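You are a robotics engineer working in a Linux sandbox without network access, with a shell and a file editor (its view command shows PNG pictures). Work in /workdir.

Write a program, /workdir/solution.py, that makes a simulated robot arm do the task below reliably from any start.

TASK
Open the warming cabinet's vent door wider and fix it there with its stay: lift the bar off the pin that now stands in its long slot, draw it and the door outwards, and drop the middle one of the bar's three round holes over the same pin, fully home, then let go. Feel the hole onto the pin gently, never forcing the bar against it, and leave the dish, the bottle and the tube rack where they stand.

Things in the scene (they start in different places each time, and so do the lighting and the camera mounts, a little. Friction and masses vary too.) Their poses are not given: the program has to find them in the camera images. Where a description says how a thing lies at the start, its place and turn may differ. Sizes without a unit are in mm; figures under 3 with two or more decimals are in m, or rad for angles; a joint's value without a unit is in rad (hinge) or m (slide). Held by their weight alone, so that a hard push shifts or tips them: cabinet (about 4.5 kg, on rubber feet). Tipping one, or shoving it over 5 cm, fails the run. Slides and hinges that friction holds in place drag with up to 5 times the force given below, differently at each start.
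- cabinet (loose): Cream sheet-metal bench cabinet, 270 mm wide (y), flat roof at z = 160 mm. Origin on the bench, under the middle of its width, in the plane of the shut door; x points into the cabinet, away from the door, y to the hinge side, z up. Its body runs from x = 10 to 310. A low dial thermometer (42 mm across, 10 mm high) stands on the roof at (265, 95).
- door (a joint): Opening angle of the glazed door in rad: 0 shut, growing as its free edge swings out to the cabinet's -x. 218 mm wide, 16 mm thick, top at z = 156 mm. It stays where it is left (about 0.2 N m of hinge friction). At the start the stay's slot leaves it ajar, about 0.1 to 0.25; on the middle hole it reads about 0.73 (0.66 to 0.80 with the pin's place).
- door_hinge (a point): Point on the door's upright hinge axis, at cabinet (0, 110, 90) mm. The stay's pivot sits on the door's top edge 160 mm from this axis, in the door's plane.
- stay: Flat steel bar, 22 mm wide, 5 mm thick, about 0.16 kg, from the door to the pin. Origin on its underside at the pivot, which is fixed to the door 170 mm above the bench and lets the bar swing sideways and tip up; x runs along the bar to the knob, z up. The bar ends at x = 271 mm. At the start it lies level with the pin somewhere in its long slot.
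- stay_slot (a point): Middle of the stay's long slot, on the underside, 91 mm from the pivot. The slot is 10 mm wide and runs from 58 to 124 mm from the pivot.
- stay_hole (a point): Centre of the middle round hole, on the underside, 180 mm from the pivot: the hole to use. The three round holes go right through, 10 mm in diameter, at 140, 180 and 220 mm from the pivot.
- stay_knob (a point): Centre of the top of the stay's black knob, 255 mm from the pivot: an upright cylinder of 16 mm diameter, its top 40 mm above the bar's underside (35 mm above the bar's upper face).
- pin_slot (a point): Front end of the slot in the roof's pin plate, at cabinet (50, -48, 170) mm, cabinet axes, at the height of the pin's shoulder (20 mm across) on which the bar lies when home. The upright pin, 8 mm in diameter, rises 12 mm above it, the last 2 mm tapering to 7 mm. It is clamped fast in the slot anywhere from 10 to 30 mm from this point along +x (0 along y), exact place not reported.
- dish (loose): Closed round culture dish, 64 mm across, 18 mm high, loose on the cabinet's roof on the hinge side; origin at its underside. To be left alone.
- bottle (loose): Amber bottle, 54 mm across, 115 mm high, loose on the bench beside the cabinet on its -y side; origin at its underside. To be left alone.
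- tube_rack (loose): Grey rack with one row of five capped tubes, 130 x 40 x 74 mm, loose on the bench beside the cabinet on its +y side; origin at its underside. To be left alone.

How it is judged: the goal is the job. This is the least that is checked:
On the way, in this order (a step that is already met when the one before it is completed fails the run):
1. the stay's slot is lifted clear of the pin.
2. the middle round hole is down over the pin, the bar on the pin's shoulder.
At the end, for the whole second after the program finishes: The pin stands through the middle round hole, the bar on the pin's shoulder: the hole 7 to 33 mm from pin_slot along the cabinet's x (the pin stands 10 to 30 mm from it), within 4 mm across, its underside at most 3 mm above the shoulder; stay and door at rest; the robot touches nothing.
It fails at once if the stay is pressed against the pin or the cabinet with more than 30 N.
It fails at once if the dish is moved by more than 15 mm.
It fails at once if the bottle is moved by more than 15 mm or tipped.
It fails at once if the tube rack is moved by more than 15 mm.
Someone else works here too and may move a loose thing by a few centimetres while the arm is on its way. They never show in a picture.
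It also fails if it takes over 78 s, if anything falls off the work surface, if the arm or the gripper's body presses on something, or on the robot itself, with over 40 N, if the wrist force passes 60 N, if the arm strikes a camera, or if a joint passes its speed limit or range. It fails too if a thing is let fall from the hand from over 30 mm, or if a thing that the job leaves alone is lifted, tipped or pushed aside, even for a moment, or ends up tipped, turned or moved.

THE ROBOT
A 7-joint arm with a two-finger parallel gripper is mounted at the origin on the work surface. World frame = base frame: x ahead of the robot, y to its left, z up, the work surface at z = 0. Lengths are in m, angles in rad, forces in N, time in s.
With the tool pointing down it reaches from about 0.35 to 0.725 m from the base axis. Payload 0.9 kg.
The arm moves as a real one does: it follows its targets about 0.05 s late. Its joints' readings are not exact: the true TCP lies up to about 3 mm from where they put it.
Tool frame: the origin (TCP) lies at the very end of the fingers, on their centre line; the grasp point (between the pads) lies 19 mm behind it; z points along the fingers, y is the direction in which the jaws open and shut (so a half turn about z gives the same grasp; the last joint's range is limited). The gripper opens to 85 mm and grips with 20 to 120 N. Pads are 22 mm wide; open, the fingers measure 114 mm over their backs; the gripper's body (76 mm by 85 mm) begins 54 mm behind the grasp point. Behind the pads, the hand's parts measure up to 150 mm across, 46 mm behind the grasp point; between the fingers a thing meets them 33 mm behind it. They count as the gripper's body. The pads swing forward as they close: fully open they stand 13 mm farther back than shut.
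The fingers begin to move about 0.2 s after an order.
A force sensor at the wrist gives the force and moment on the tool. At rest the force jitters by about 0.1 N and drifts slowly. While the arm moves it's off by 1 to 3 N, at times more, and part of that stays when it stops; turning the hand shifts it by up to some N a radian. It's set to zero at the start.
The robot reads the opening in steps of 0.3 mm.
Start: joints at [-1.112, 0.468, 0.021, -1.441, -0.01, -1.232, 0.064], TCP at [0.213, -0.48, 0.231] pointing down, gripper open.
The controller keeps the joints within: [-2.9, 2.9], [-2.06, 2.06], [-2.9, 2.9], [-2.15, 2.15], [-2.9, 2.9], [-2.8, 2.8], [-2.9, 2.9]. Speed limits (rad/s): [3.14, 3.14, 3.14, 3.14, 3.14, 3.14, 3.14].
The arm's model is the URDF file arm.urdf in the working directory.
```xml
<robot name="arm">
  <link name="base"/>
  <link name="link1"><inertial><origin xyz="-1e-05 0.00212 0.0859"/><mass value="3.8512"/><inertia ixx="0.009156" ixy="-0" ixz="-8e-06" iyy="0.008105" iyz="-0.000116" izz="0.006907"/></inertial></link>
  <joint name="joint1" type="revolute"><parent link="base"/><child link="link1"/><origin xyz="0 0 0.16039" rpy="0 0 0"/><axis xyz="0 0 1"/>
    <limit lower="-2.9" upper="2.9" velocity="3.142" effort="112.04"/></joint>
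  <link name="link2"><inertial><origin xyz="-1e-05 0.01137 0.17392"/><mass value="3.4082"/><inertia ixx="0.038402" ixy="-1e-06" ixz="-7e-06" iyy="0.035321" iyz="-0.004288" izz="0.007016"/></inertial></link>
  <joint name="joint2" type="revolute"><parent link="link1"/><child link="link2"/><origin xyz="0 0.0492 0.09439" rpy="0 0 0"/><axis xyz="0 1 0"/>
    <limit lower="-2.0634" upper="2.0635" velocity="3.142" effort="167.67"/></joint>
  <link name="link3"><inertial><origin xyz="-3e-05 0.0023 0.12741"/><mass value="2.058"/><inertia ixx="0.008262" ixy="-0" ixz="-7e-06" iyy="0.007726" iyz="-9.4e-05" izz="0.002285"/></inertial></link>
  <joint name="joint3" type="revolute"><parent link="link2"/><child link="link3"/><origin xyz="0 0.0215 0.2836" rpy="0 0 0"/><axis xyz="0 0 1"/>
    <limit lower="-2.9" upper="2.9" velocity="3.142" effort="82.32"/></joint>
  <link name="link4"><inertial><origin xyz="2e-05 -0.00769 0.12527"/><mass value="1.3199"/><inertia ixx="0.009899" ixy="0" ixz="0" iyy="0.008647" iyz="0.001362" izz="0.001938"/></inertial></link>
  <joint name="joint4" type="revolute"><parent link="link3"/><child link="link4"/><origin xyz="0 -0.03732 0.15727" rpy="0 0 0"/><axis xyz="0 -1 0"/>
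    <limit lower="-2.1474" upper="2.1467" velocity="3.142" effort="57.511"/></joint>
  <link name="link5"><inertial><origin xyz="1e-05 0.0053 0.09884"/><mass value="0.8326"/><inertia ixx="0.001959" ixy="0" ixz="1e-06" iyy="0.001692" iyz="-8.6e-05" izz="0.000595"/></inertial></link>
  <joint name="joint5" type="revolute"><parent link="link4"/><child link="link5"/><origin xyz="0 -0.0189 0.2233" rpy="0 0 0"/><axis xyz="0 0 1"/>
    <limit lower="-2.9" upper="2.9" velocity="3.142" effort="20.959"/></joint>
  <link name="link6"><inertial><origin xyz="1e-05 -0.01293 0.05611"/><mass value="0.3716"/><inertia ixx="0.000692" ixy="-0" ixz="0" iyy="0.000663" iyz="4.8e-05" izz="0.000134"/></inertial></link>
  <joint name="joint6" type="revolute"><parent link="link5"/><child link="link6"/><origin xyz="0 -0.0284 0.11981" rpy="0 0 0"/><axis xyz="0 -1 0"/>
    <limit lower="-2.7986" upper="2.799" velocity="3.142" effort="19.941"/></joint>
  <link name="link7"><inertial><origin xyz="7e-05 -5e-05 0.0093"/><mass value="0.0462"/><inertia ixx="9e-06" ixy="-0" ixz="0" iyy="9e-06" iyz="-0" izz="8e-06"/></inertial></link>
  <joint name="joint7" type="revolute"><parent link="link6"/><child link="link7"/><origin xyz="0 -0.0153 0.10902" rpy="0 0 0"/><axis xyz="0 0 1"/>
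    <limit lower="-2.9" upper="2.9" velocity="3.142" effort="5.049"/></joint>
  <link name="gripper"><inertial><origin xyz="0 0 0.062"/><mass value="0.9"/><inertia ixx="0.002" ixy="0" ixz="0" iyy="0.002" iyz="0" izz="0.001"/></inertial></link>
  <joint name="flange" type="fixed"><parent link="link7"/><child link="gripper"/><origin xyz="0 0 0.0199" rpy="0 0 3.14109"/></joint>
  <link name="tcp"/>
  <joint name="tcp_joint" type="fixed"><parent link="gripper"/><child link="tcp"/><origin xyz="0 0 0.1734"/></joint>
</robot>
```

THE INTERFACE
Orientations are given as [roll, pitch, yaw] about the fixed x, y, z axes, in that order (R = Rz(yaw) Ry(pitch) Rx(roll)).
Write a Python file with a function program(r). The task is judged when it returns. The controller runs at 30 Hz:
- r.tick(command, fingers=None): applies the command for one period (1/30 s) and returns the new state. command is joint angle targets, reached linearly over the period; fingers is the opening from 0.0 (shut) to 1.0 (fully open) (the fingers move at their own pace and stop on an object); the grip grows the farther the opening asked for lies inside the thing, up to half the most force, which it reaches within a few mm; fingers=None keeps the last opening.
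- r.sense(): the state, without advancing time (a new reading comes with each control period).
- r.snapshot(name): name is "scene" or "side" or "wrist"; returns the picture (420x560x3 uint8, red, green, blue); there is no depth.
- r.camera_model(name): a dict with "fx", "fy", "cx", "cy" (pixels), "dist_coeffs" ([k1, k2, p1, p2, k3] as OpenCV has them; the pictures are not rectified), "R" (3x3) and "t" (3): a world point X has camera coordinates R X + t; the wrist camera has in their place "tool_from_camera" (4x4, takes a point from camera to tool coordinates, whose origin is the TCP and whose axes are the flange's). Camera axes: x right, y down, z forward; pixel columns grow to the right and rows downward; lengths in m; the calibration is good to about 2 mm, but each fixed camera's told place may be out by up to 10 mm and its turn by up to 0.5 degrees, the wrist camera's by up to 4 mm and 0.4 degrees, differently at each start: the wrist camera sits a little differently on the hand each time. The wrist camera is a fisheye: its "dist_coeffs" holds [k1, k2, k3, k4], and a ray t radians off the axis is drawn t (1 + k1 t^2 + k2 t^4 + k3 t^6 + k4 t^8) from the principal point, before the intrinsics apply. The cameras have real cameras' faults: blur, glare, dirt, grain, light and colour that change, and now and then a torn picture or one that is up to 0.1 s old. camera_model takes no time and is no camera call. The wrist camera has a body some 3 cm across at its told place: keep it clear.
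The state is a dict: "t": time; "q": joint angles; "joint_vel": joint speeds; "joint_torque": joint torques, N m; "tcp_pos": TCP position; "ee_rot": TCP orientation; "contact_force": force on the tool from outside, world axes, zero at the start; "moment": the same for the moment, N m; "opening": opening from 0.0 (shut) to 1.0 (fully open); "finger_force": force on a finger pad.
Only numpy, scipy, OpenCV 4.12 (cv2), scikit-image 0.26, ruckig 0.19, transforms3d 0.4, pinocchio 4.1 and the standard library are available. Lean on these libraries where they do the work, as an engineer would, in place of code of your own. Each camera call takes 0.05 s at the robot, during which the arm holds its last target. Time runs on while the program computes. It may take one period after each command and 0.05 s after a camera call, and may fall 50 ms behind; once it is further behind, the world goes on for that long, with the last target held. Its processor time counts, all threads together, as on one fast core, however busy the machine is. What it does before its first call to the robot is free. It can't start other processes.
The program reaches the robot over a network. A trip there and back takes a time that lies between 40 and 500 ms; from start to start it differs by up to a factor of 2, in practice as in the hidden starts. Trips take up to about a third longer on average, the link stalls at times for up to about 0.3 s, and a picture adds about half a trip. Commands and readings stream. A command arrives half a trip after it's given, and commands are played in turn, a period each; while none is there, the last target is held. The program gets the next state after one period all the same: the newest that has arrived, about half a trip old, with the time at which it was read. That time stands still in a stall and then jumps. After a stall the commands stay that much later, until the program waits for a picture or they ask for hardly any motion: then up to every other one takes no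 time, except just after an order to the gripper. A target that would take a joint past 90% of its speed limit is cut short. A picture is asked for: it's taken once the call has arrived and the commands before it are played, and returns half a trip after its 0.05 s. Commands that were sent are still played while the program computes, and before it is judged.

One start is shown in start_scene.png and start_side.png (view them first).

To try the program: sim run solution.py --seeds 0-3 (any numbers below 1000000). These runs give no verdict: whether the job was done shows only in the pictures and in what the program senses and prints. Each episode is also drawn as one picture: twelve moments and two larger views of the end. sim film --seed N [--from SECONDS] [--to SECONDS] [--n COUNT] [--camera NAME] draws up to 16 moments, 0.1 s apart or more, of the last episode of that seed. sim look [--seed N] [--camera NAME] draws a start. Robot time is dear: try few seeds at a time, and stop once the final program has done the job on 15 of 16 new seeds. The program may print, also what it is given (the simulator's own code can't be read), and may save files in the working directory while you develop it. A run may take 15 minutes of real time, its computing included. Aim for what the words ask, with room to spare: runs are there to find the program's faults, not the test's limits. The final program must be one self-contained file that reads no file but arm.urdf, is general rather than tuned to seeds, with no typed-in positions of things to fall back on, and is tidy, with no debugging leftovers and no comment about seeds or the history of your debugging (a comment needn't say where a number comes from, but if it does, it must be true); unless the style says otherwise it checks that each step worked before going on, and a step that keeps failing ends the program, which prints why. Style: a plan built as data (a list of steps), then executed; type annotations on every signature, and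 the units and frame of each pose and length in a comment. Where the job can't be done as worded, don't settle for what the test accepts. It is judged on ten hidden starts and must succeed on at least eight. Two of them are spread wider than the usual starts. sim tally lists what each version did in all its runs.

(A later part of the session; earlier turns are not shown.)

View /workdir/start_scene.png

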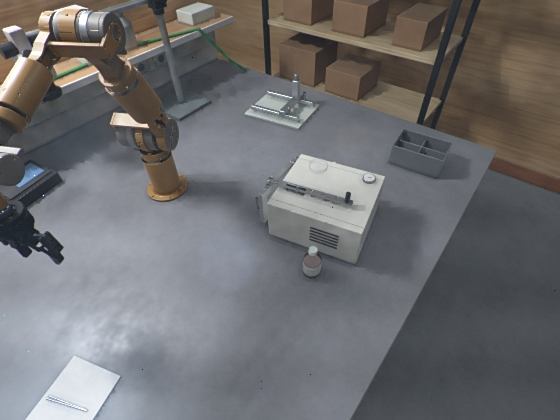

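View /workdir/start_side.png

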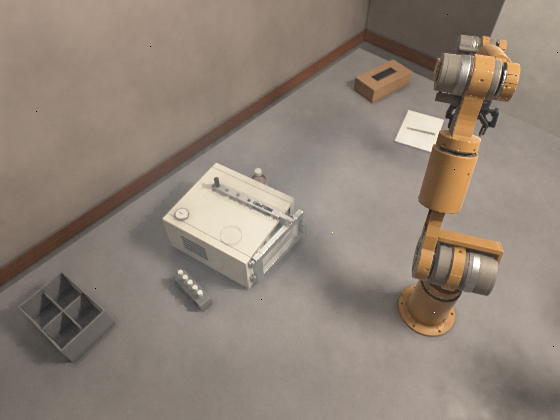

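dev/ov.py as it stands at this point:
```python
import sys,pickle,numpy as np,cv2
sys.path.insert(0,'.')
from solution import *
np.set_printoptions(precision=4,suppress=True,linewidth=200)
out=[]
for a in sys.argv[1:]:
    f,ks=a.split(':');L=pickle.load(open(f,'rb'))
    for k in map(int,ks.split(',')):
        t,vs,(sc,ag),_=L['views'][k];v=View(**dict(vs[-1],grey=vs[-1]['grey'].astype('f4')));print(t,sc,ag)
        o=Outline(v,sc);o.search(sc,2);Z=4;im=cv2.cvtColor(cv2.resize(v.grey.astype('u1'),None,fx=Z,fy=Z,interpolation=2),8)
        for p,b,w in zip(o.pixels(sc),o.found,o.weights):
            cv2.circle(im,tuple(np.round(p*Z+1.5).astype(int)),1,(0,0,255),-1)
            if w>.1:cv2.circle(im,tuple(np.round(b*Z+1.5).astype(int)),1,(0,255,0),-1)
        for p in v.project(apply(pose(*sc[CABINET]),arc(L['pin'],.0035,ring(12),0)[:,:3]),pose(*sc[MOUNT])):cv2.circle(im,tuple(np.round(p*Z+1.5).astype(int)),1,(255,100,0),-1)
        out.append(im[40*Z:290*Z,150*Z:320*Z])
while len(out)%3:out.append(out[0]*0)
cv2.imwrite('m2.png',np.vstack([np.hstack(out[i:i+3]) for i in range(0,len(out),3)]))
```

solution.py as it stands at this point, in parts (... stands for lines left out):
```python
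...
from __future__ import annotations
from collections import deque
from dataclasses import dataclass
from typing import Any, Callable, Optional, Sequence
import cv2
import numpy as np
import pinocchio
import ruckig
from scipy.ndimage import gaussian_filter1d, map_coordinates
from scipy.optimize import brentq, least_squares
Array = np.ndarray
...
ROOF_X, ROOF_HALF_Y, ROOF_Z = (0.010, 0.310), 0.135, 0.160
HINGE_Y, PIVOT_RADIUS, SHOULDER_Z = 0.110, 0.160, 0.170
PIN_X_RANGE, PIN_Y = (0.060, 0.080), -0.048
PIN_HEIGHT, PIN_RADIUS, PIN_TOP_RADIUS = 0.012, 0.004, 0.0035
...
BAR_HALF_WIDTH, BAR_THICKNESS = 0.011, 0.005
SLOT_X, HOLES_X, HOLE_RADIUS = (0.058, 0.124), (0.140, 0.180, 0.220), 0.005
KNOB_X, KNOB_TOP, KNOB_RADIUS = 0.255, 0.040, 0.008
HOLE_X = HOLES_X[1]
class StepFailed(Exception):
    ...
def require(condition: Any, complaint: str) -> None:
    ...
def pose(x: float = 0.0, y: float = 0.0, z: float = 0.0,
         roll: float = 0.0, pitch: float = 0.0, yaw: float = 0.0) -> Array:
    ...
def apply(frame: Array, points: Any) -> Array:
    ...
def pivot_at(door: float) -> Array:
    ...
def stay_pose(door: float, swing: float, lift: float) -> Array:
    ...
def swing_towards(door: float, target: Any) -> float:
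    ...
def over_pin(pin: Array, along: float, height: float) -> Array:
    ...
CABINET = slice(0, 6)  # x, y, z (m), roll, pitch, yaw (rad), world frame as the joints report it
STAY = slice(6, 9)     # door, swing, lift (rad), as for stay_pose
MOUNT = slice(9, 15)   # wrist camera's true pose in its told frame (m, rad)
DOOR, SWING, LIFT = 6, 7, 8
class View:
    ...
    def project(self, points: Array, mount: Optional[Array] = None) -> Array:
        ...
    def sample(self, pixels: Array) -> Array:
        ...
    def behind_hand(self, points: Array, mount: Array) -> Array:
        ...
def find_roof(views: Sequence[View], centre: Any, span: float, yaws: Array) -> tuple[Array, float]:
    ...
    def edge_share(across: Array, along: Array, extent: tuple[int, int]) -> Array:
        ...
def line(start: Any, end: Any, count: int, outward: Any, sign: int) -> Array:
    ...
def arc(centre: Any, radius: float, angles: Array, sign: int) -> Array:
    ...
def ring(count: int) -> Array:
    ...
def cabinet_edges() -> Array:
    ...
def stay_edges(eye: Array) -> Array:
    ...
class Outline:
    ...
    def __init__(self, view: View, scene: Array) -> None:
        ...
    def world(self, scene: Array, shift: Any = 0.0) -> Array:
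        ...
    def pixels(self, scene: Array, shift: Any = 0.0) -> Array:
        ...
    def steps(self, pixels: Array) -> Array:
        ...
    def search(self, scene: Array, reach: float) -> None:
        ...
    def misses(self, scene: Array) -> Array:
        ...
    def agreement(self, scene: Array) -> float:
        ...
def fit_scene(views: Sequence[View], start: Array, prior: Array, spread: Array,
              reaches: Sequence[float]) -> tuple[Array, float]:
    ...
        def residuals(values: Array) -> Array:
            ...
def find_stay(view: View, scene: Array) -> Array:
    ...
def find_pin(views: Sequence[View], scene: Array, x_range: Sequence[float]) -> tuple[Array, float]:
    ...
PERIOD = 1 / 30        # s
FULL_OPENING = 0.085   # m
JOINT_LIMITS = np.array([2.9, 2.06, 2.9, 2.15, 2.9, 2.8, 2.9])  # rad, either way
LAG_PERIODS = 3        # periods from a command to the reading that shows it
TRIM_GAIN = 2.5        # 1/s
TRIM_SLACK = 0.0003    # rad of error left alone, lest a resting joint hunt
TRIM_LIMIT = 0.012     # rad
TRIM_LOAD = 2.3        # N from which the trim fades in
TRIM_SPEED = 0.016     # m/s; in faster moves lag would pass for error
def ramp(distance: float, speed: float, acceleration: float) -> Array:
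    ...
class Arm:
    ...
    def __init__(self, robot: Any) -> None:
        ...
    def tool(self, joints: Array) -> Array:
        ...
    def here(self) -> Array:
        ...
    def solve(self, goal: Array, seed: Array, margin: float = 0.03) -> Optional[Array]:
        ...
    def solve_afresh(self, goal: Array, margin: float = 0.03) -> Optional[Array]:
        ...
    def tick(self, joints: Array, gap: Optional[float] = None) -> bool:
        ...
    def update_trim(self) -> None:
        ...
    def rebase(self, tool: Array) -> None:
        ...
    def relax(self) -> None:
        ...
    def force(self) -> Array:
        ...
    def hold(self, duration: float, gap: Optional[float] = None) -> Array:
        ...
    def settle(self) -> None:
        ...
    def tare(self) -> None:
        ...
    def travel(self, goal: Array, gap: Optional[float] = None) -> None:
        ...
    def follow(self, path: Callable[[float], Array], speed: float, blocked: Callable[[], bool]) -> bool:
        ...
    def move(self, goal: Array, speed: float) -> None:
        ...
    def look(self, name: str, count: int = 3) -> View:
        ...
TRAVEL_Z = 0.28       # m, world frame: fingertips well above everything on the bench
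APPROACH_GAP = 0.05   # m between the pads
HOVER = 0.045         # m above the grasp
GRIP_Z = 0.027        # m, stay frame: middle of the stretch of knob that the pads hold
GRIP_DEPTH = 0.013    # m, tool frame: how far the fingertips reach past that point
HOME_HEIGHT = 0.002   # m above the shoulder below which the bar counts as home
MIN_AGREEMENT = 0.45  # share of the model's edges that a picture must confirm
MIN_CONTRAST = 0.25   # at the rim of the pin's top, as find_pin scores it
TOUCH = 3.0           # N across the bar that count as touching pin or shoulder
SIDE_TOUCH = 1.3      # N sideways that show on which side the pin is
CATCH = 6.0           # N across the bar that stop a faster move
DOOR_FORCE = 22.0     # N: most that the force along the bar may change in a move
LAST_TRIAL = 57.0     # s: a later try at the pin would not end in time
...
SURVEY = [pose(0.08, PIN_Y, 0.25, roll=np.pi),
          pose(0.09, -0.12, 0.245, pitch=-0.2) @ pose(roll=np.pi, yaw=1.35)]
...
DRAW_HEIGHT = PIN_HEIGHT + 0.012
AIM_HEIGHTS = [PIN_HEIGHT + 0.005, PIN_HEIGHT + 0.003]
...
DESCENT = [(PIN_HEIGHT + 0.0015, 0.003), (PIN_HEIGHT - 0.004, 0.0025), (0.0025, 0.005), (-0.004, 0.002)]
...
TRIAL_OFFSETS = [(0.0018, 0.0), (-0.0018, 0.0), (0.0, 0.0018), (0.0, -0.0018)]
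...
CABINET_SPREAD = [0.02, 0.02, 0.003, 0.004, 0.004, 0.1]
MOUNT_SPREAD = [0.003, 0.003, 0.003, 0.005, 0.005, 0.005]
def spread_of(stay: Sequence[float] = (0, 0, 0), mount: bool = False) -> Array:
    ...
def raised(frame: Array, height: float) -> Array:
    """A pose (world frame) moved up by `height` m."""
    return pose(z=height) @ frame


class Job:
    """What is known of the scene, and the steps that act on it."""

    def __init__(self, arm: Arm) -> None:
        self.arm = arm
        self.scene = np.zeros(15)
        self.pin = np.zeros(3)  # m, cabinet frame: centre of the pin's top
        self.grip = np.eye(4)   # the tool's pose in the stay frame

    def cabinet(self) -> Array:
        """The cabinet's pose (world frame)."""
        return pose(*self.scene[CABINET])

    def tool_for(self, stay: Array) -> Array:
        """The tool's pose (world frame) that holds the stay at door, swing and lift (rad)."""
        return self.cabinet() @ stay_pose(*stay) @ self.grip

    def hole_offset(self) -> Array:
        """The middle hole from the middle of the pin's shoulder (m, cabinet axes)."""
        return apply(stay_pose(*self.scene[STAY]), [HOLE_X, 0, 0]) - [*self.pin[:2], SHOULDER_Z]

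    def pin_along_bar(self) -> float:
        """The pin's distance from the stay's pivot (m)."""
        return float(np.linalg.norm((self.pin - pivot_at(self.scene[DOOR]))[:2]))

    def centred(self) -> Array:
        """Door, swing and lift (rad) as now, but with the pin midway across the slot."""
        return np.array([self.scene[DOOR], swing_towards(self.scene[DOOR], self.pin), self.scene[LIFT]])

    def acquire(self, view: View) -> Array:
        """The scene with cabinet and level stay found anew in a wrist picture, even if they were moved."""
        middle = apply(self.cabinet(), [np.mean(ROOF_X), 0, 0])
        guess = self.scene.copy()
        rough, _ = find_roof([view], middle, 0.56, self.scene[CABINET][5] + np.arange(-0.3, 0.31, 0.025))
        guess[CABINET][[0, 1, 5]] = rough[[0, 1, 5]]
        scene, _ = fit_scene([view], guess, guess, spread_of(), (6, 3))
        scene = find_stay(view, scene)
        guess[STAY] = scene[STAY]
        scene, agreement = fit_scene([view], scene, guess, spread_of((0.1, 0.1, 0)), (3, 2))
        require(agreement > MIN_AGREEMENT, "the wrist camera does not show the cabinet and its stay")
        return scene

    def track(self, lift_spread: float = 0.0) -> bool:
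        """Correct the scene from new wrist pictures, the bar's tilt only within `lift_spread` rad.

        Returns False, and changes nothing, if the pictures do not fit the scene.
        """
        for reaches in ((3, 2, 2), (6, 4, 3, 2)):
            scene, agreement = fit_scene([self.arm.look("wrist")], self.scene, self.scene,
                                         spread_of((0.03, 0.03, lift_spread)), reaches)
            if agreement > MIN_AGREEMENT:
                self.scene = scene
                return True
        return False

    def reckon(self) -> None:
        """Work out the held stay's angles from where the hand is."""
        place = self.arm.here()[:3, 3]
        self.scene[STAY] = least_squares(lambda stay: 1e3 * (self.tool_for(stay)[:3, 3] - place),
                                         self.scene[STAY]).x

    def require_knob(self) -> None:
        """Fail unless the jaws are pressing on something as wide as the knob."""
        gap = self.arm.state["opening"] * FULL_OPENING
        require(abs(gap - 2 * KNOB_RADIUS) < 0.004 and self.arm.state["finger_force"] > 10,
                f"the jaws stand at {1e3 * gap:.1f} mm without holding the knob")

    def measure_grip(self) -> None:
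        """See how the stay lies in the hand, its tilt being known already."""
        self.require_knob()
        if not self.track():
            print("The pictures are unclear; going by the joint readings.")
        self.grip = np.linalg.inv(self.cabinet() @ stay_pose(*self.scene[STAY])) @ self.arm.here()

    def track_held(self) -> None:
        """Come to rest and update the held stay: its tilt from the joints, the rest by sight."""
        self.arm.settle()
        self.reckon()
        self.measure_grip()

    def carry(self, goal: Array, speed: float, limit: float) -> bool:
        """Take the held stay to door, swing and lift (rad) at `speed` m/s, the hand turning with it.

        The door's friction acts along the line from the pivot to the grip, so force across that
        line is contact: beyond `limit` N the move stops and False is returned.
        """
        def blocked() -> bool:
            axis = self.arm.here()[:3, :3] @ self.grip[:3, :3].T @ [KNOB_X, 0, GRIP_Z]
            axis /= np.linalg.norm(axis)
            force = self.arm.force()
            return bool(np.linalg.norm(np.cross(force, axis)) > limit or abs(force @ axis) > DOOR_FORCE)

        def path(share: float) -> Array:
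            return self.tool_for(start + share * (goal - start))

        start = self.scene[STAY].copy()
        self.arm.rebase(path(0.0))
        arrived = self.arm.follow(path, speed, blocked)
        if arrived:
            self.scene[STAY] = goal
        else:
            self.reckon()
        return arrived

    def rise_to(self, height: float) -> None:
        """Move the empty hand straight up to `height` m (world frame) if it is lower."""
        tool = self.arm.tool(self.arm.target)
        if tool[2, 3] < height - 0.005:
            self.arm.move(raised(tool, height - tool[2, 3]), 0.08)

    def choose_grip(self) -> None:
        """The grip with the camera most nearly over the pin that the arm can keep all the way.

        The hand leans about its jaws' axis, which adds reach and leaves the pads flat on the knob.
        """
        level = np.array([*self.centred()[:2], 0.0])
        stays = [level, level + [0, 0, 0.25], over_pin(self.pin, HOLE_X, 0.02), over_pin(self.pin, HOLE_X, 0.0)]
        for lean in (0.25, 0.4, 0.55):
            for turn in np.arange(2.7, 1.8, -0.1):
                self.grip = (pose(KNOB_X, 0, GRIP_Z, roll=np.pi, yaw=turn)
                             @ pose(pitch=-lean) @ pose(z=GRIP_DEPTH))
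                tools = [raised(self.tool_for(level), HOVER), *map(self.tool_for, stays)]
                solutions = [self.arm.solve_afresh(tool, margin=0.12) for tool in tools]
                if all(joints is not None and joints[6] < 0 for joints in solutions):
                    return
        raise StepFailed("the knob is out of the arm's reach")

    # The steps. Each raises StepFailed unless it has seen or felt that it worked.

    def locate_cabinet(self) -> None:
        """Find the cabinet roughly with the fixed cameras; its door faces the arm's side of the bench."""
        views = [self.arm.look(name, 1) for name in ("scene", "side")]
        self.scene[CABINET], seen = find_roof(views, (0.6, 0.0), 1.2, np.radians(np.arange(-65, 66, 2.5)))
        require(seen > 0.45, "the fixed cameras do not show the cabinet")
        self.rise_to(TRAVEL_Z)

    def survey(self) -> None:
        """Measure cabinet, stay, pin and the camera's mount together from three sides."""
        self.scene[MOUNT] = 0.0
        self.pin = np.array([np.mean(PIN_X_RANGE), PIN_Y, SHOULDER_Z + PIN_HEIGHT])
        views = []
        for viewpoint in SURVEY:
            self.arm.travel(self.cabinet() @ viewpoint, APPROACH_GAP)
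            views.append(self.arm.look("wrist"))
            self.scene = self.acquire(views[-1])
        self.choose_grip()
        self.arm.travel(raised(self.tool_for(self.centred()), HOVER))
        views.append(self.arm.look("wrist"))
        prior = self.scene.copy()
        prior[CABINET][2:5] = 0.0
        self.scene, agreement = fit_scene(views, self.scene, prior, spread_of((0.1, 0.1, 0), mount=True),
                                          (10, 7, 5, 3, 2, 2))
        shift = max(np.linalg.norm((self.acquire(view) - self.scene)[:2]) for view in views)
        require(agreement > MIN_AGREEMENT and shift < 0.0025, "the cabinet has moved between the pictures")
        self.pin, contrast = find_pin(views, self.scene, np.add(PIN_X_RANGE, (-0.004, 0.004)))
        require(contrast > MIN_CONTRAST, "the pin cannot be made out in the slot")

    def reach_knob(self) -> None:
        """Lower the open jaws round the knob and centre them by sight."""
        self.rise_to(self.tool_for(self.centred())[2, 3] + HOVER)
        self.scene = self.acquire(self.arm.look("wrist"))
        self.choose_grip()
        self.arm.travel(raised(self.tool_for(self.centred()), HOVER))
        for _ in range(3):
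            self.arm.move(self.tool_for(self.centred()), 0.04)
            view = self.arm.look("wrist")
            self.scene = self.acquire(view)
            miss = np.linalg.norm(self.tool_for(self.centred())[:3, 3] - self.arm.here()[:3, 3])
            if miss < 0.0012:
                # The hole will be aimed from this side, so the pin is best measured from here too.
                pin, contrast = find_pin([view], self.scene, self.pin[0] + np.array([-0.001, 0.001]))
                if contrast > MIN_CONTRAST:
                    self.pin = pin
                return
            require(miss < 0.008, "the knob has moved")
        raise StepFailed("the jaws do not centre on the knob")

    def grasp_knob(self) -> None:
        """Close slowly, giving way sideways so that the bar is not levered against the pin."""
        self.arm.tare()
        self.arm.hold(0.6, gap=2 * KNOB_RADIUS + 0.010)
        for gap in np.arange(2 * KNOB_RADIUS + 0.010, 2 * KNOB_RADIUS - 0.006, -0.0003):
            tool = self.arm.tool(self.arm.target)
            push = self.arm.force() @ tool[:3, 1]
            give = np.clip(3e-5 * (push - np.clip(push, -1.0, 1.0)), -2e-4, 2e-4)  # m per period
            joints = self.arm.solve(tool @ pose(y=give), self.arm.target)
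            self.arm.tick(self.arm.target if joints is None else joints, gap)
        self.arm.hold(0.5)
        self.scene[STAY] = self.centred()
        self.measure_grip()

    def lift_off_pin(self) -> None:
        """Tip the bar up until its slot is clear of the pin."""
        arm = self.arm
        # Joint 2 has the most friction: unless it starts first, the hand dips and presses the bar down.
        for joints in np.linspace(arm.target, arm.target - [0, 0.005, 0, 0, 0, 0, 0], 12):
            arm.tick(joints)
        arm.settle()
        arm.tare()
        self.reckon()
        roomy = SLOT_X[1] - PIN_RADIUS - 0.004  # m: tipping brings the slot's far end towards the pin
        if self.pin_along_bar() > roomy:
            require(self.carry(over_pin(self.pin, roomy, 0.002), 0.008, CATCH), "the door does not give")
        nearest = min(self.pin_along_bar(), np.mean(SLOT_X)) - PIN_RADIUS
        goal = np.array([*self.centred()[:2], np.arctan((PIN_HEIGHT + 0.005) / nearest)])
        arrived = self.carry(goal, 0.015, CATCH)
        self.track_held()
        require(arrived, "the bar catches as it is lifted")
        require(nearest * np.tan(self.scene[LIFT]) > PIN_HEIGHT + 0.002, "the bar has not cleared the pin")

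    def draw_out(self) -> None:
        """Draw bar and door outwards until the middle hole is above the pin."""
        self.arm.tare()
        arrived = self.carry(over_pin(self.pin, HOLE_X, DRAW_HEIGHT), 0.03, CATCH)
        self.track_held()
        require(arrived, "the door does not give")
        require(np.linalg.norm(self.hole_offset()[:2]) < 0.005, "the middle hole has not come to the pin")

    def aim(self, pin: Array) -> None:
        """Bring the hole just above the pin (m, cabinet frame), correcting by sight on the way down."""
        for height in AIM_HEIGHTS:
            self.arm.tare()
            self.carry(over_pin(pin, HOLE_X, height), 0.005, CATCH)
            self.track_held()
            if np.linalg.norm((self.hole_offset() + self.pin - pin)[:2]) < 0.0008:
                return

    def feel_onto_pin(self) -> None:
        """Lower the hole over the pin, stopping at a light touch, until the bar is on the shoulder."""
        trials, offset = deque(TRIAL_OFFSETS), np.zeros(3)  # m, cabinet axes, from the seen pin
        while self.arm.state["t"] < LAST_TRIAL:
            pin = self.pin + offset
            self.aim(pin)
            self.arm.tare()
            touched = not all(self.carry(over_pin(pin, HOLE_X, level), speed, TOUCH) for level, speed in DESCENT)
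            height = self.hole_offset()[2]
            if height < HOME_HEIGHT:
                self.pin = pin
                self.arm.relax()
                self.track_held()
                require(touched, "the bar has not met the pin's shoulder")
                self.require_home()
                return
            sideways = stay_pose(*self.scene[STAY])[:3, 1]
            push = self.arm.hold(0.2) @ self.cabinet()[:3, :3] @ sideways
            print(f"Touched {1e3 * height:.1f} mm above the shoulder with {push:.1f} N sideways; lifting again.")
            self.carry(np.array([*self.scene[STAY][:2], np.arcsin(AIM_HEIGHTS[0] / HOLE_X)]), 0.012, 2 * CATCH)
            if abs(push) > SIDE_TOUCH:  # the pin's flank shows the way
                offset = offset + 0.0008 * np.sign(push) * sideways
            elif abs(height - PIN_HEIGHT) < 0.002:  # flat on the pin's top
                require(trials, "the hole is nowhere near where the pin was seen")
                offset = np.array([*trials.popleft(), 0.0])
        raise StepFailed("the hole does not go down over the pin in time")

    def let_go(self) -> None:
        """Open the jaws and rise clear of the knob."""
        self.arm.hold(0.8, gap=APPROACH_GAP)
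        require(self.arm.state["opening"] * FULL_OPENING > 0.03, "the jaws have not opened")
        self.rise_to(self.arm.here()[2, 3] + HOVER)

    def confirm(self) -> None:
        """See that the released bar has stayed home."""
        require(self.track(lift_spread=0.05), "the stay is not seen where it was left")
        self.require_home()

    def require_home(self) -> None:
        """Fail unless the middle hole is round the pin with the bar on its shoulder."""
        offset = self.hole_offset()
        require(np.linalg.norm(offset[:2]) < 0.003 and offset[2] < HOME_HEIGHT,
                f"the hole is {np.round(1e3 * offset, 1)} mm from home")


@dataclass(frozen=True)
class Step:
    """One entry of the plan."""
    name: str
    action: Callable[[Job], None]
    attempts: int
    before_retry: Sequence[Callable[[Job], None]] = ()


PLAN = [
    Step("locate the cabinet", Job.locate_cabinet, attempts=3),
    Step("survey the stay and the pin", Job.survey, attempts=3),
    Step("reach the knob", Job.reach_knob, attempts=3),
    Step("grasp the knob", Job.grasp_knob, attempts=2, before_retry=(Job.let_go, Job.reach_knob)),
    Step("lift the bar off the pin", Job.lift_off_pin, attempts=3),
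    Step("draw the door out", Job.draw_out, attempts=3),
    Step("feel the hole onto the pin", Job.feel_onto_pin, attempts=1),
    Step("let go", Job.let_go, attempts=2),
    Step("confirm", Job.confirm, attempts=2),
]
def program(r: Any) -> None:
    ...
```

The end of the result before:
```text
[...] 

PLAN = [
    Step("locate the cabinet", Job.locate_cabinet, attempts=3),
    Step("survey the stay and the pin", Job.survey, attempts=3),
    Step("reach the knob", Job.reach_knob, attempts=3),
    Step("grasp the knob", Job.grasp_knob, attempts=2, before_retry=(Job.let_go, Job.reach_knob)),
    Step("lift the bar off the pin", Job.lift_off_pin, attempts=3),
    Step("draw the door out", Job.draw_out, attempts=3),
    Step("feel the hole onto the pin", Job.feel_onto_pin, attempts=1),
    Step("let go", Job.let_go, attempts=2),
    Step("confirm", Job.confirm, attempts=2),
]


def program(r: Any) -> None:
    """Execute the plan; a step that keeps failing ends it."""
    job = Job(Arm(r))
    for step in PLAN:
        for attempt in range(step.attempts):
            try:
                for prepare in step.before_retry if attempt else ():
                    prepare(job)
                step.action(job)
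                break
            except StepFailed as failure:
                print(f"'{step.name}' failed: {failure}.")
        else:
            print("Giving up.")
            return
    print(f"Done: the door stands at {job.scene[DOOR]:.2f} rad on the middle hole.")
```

```bash
cd /workdir; python3 - <<'E'
exec(open('dev/ed.py').read())
between("    def lift_off_pin","        roomy =",'''    def take_weight(self) -> None:
        """Ease the knob up by a few millimetres with joint 2 alone.

        That joint has the most friction: unless it starts first, the hand dips and presses the bar down.
        """
        for joints in np.linspace(self.arm.target, self.arm.target - [0, 0.005, 0, 0, 0, 0, 0], 12):
            self.arm.tick(joints)
        self.arm.settle()
        self.require_knob()
        self.arm.tare()
        self.reckon()

    def lift_off_pin(self) -> None:
        """Tip the bar up until its slot is clear of the pin."""
''')
rep('''"the bar has not cleared the pin")
''','''"the bar has not cleared the pin")
        self.arm.tare()
''')
rep('''above the pin."""
        self.arm.tare()
''','''above the pin."""
''')
rep('''    Step("lift the bar off''','''    Step("take the bar's weight", Job.take_weight, attempts=1),
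    Step("lift the bar off''')
rep('''                if all(joints is not None and joints[6] < 0''','''                # Joint 7 must stay on one side, as it cannot pass through the half turn.
                if all(joints is not None and joints[6] < 0''')
rep("nearest = min(self.pin_along_bar(), np.mean(SLOT_X)) - PIN_RADIUS\n","nearest = min(self.pin_along_bar(), np.mean(SLOT_X)) - PIN_RADIUS  # m from the pivot\n")
save()
E
sim run solution.py --seeds 100-103; sim run solution.py --seeds 104-107
```

```text
seed 100: ran (44.22 s, 1.01 s of it while the program computed)
  peaks (forces smoothed over 0.04 s; joint_speed as a share of its limit): {'wrist_N': 5.37, 'joint_speed': 0.42}
  printed:
    Done: the door stands at 0.71 rad on the middle hole.
seed 101: ran (46.23 s, 1.0 s of it while the program computed)
  peaks (forces smoothed over 0.04 s; joint_speed as a share of its limit): {'wrist_N': 5.21, 'joint_speed': 0.42}
  printed:
    Done: the door stands at 0.67 rad on the middle hole.
seed 102: ran (47.1 s, 0.97 s of it while the program computed)
  peaks (forces smoothed over 0.04 s; joint_speed as a share of its limit): {'wrist_N': 6.04, 'joint_speed': 0.42}
  printed:
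    The pictures are unclear; going by the joint readings.
    Done: the door stands at 0.73 rad on the middle hole.
seed 103: ran (44.59 s, 1.0 s of it while the program computed)
  peaks (forces smoothed over 0.04 s; joint_speed as a share of its limit): {'wrist_N': 4.74, 'joint_speed': 0.42}
  printed:
    Done: the door stands at 0.79 rad on the middle hole.
seed 100 drawn, picture: /workdir/pics/film_31_100.png
seed 101 drawn, picture: /workdir/pics/film_31_101.png
seed 102 drawn, picture: /workdir/pics/film_31_102.png
seed 103 drawn, picture: /workdir/pics/film_31_103.png
4 run
seed 104: ran (46.6 s, 0.96 s of it while the program computed)
  peaks (forces smoothed over 0.04 s; joint_speed as a share of its limit): {'wrist_N': 5.99, 'joint_speed': 0.42}
  printed:
    Done: the door stands at 0.69 rad on the middle hole.
seed 105: ran (46.43 s, 0.98 s of it while the program computed)
  peaks (forces smoothed over 0.04 s; joint_speed as a share of its limit): {'wrist_N': 4.42, 'joint_speed': 0.42}
  printed:
    Done: the door stands at 0.77 rad on the middle hole.
seed 106: ran (45.81 s, 1.0 s of it while the program computed)
  peaks (forces smoothed over 0.04 s; joint_speed as a share of its limit): {'wrist_N': 4.02, 'joint_speed': 0.42}
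  printed:
    Done: the door stands at 0.78 rad on the middle hole.
seed 107: ran (46.42 s, 1.02 s of it while the program computed)
  peaks (forces smoothed over 0.04 s; joint_speed as a share of its limit): {'wrist_N': 3.61, 'joint_speed': 0.42}
  printed:
    Done: the door stands at 0.79 rad on the middle hole.
seed 104 drawn, picture: /workdir/pics/film_35_104.png
seed 105 drawn, picture: /workdir/pics/film_35_105.png
seed 106 drawn, picture: /workdir/pics/film_35_106.png
seed 107 drawn, picture: /workdir/pics/film_35_107.png
4 run
```

```bash
cd /workdir; cat solution.py dev/wrap.py > dev/logged.py; sim run dev/logged.py --seeds 102 | cut -c1-150 | tee o.txt; f=$(grep -o 'data/run[^ ]*' o.txt); python3 -c "
import pickle;L=pickle.load(open('$f','rb'));print([(i,round(v[0],1),round(v[2][1],2)) for i,v in enumerate(L['views'])])"; python3 dev/ov.py $f:14,15,16,17,18,-2
```

View /workdir/m2.png

```text
seed 102: ran (47.22 s, 1.04 s of it while the program computed)
  peaks (forces smoothed over 0.04 s; joint_speed as a share of its limit): {'wrist_N': 6.15, 'joint_speed': 0.42}
  printed:
      2.2 locate the dF  1.3 stay [0. 0. 0.] hole [180. -50.   0.] 1 [0.79]
      pin [ 68.2 -48.  182. ] 0.43 mount [ 1.1376  1.1805 -3.7293 -0.3912 -3.3149  0.9832]
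     11.2 survey the dF  4.5 stay [ 0.1925 -0.0215  0.    ] hole [81.1 -2.9  0. ] 0.58 [0.83, 0.92, 0.83, 0.92, 0.84]
      pin [ 68.8 -48.  182. ] 0.51 mount [ 1.1376  1.1805 -3.7293 -0.3912 -3.3149  0.9832]
     15.3 reach the  dF  1.1 stay [ 0.1881 -0.0163  0.    ] hole [81.3 -2.1  0. ] 0.45 [0.84, 0.71]
    The pictures are unclear; going by the joint readings.
          19.3 hole [81.27 -0.68  0.  ] in hand [ 72.34 -32.24  -4.02] trim [0. 0. 0. 0. 0. 0. 0.] err [-0.2  0.1  0.2 -0.  -0.  -0.   0. ]
     19.3 grasp the  dF  2.6 stay [ 0.1881 -0.0083  0.    ] hole [81.3 -0.7  0. ] 0.39 []
     20.5 take the b dF  3.4 stay [ 0.1865 -0.0079  0.012 ] hole [81.5 -0.7  2.2] 1 []
          24.7 hole [77.33 -0.74 34.66] in hand [ 72.79 -32.81  -3.87] trim [-0.   0.1  0.   0.3  0.1 -0.3 -0.1] err [ 0.  -0.3 -0.2  0.1  0.1 -0.4 -0
     24.9 lift the b dF  4.4 stay [ 0.1918 -0.0095  0.1938] hole [77.3 -0.7 34.7] 0.7 []
          28.7 hole [-0.07  0.09 23.9 ] in hand [ 72.39 -32.9   -3.77] trim [ 0.1  0.4  0.   0.2  0.1  0.1 -0.2] err [ 0.2  0.3 -0.2  0.1  0.1  0.1 -0
     28.7 draw the d dF  1.8 stay [ 0.7212 -0.2131  0.1332] hole [-0.1  0.1 23.9] 0.68 []
          31.7 hole [-0.1   0.36 16.92] in hand [ 72.38 -32.9   -3.88] trim [ 0.  0.  0.  0.  0.  0. -0.] err [-0.   0.2  0.2  0.   0.  -0.1 -0. ]
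          entry max miss [0.18 0.13]
          touch at [ 0.  -0.1  0.2] peak Fz 7.2
          42.8 hole [1.06 0.87 0.21] in hand [ 72.01 -31.62  -3.65] trim [0. 0. 0. 0. 0. 0. 0.] err [-0.   0.1  0.   0.3  0.  -0.5  0. ]
     42.8 feel the h dF  7.9 stay [ 0.7258 -0.2096  0.0012] hole [1.1 0.9 0.2] 0.43 []
     45.4 let go     dF  4.9 stay [ 0.7258 -0.2096  0.0012] hole [1.1 0.9 0.2] 1 []
     45.8 confirm    dF  0.0 stay [ 0.7268 -0.2142 -0.0042] hole [ 0.8  0.2 -0.7] 0.67 []
    Done: the door stands at 0.73 rad on the middle hole.
    data/run_452_48.pkl [ 0.4521  0.0478  0.001   0.0147 -0.0014 -0.1185]
seed 102 drawn, picture: /workdir/pics/film_36_102.png
1 run
[(0, 5.0, 0.23), (1, 5.1, 0.75), (2, 8.0, 0.77), (3, 8.1, 0.78), (4, 10.8, 0.6), (5, 10.8, 0.75), (6, 10.9, 0.76), (7, 10.9, 0.77), (8, 11.1, 0.78), (9, 11.1, 0.61), (10, 11.2, 0.58), (11, 11.6, 0.61), (12, 11.7, 0.58), (13, 15.2, 0.45), (14, 15.3, 0.47), (15, 18.8, 0.41), (16, 19.3, 0.39), (17, 24.7, 0.7), (18, 28.7, 0.68), (19, 31.7, 0.63), (20, 42.4, 0.43), (21, 42.8, 0.46), (22, 45.8, 0.67)]
15.2917 [ 0.452   0.0473  0.0006  0.0049 -0.0049 -0.1216  0.1881 -0.0163  0.      0.0011  0.0012 -0.0037 -0.0004 -0.0033  0.001 ] 0.46956521739130436
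18.825 [ 0.4521  0.0473  0.0006  0.0051 -0.0053 -0.1218  0.1875 -0.0051  0.      0.0011  0.0012 -0.0037 -0.0004 -0.0033  0.001 ] 0.41346153846153844
19.2583 [ 0.4521  0.0473  0.0006  0.0052 -0.0053 -0.1217  0.1876 -0.005   0.      0.0011  0.0012 -0.0037 -0.0004 -0.0033  0.001 ] 0.3942307692307692
24.6583 [ 0.4521  0.0473  0.0006  0.0079 -0.0041 -0.1196  0.1918 -0.0095  0.1938  0.0011  0.0012 -0.0037 -0.0004 -0.0033  0.001 ] 0.7019230769230769
28.6583 [ 0.4521  0.0473  0.0008  0.0112 -0.0031 -0.1167  0.7212 -0.2131  0.1332  0.0011  0.0012 -0.0037 -0.0004 -0.0033  0.001 ] 0.6826923076923077
42.7833 [ 0.452   0.0474  0.0011  0.0137 -0.0019 -0.118   0.7258 -0.2096  0.0012  0.0011  0.0012 -0.0037 -0.0004 -0.0033  0.001 ] 0.46153846153846156
```

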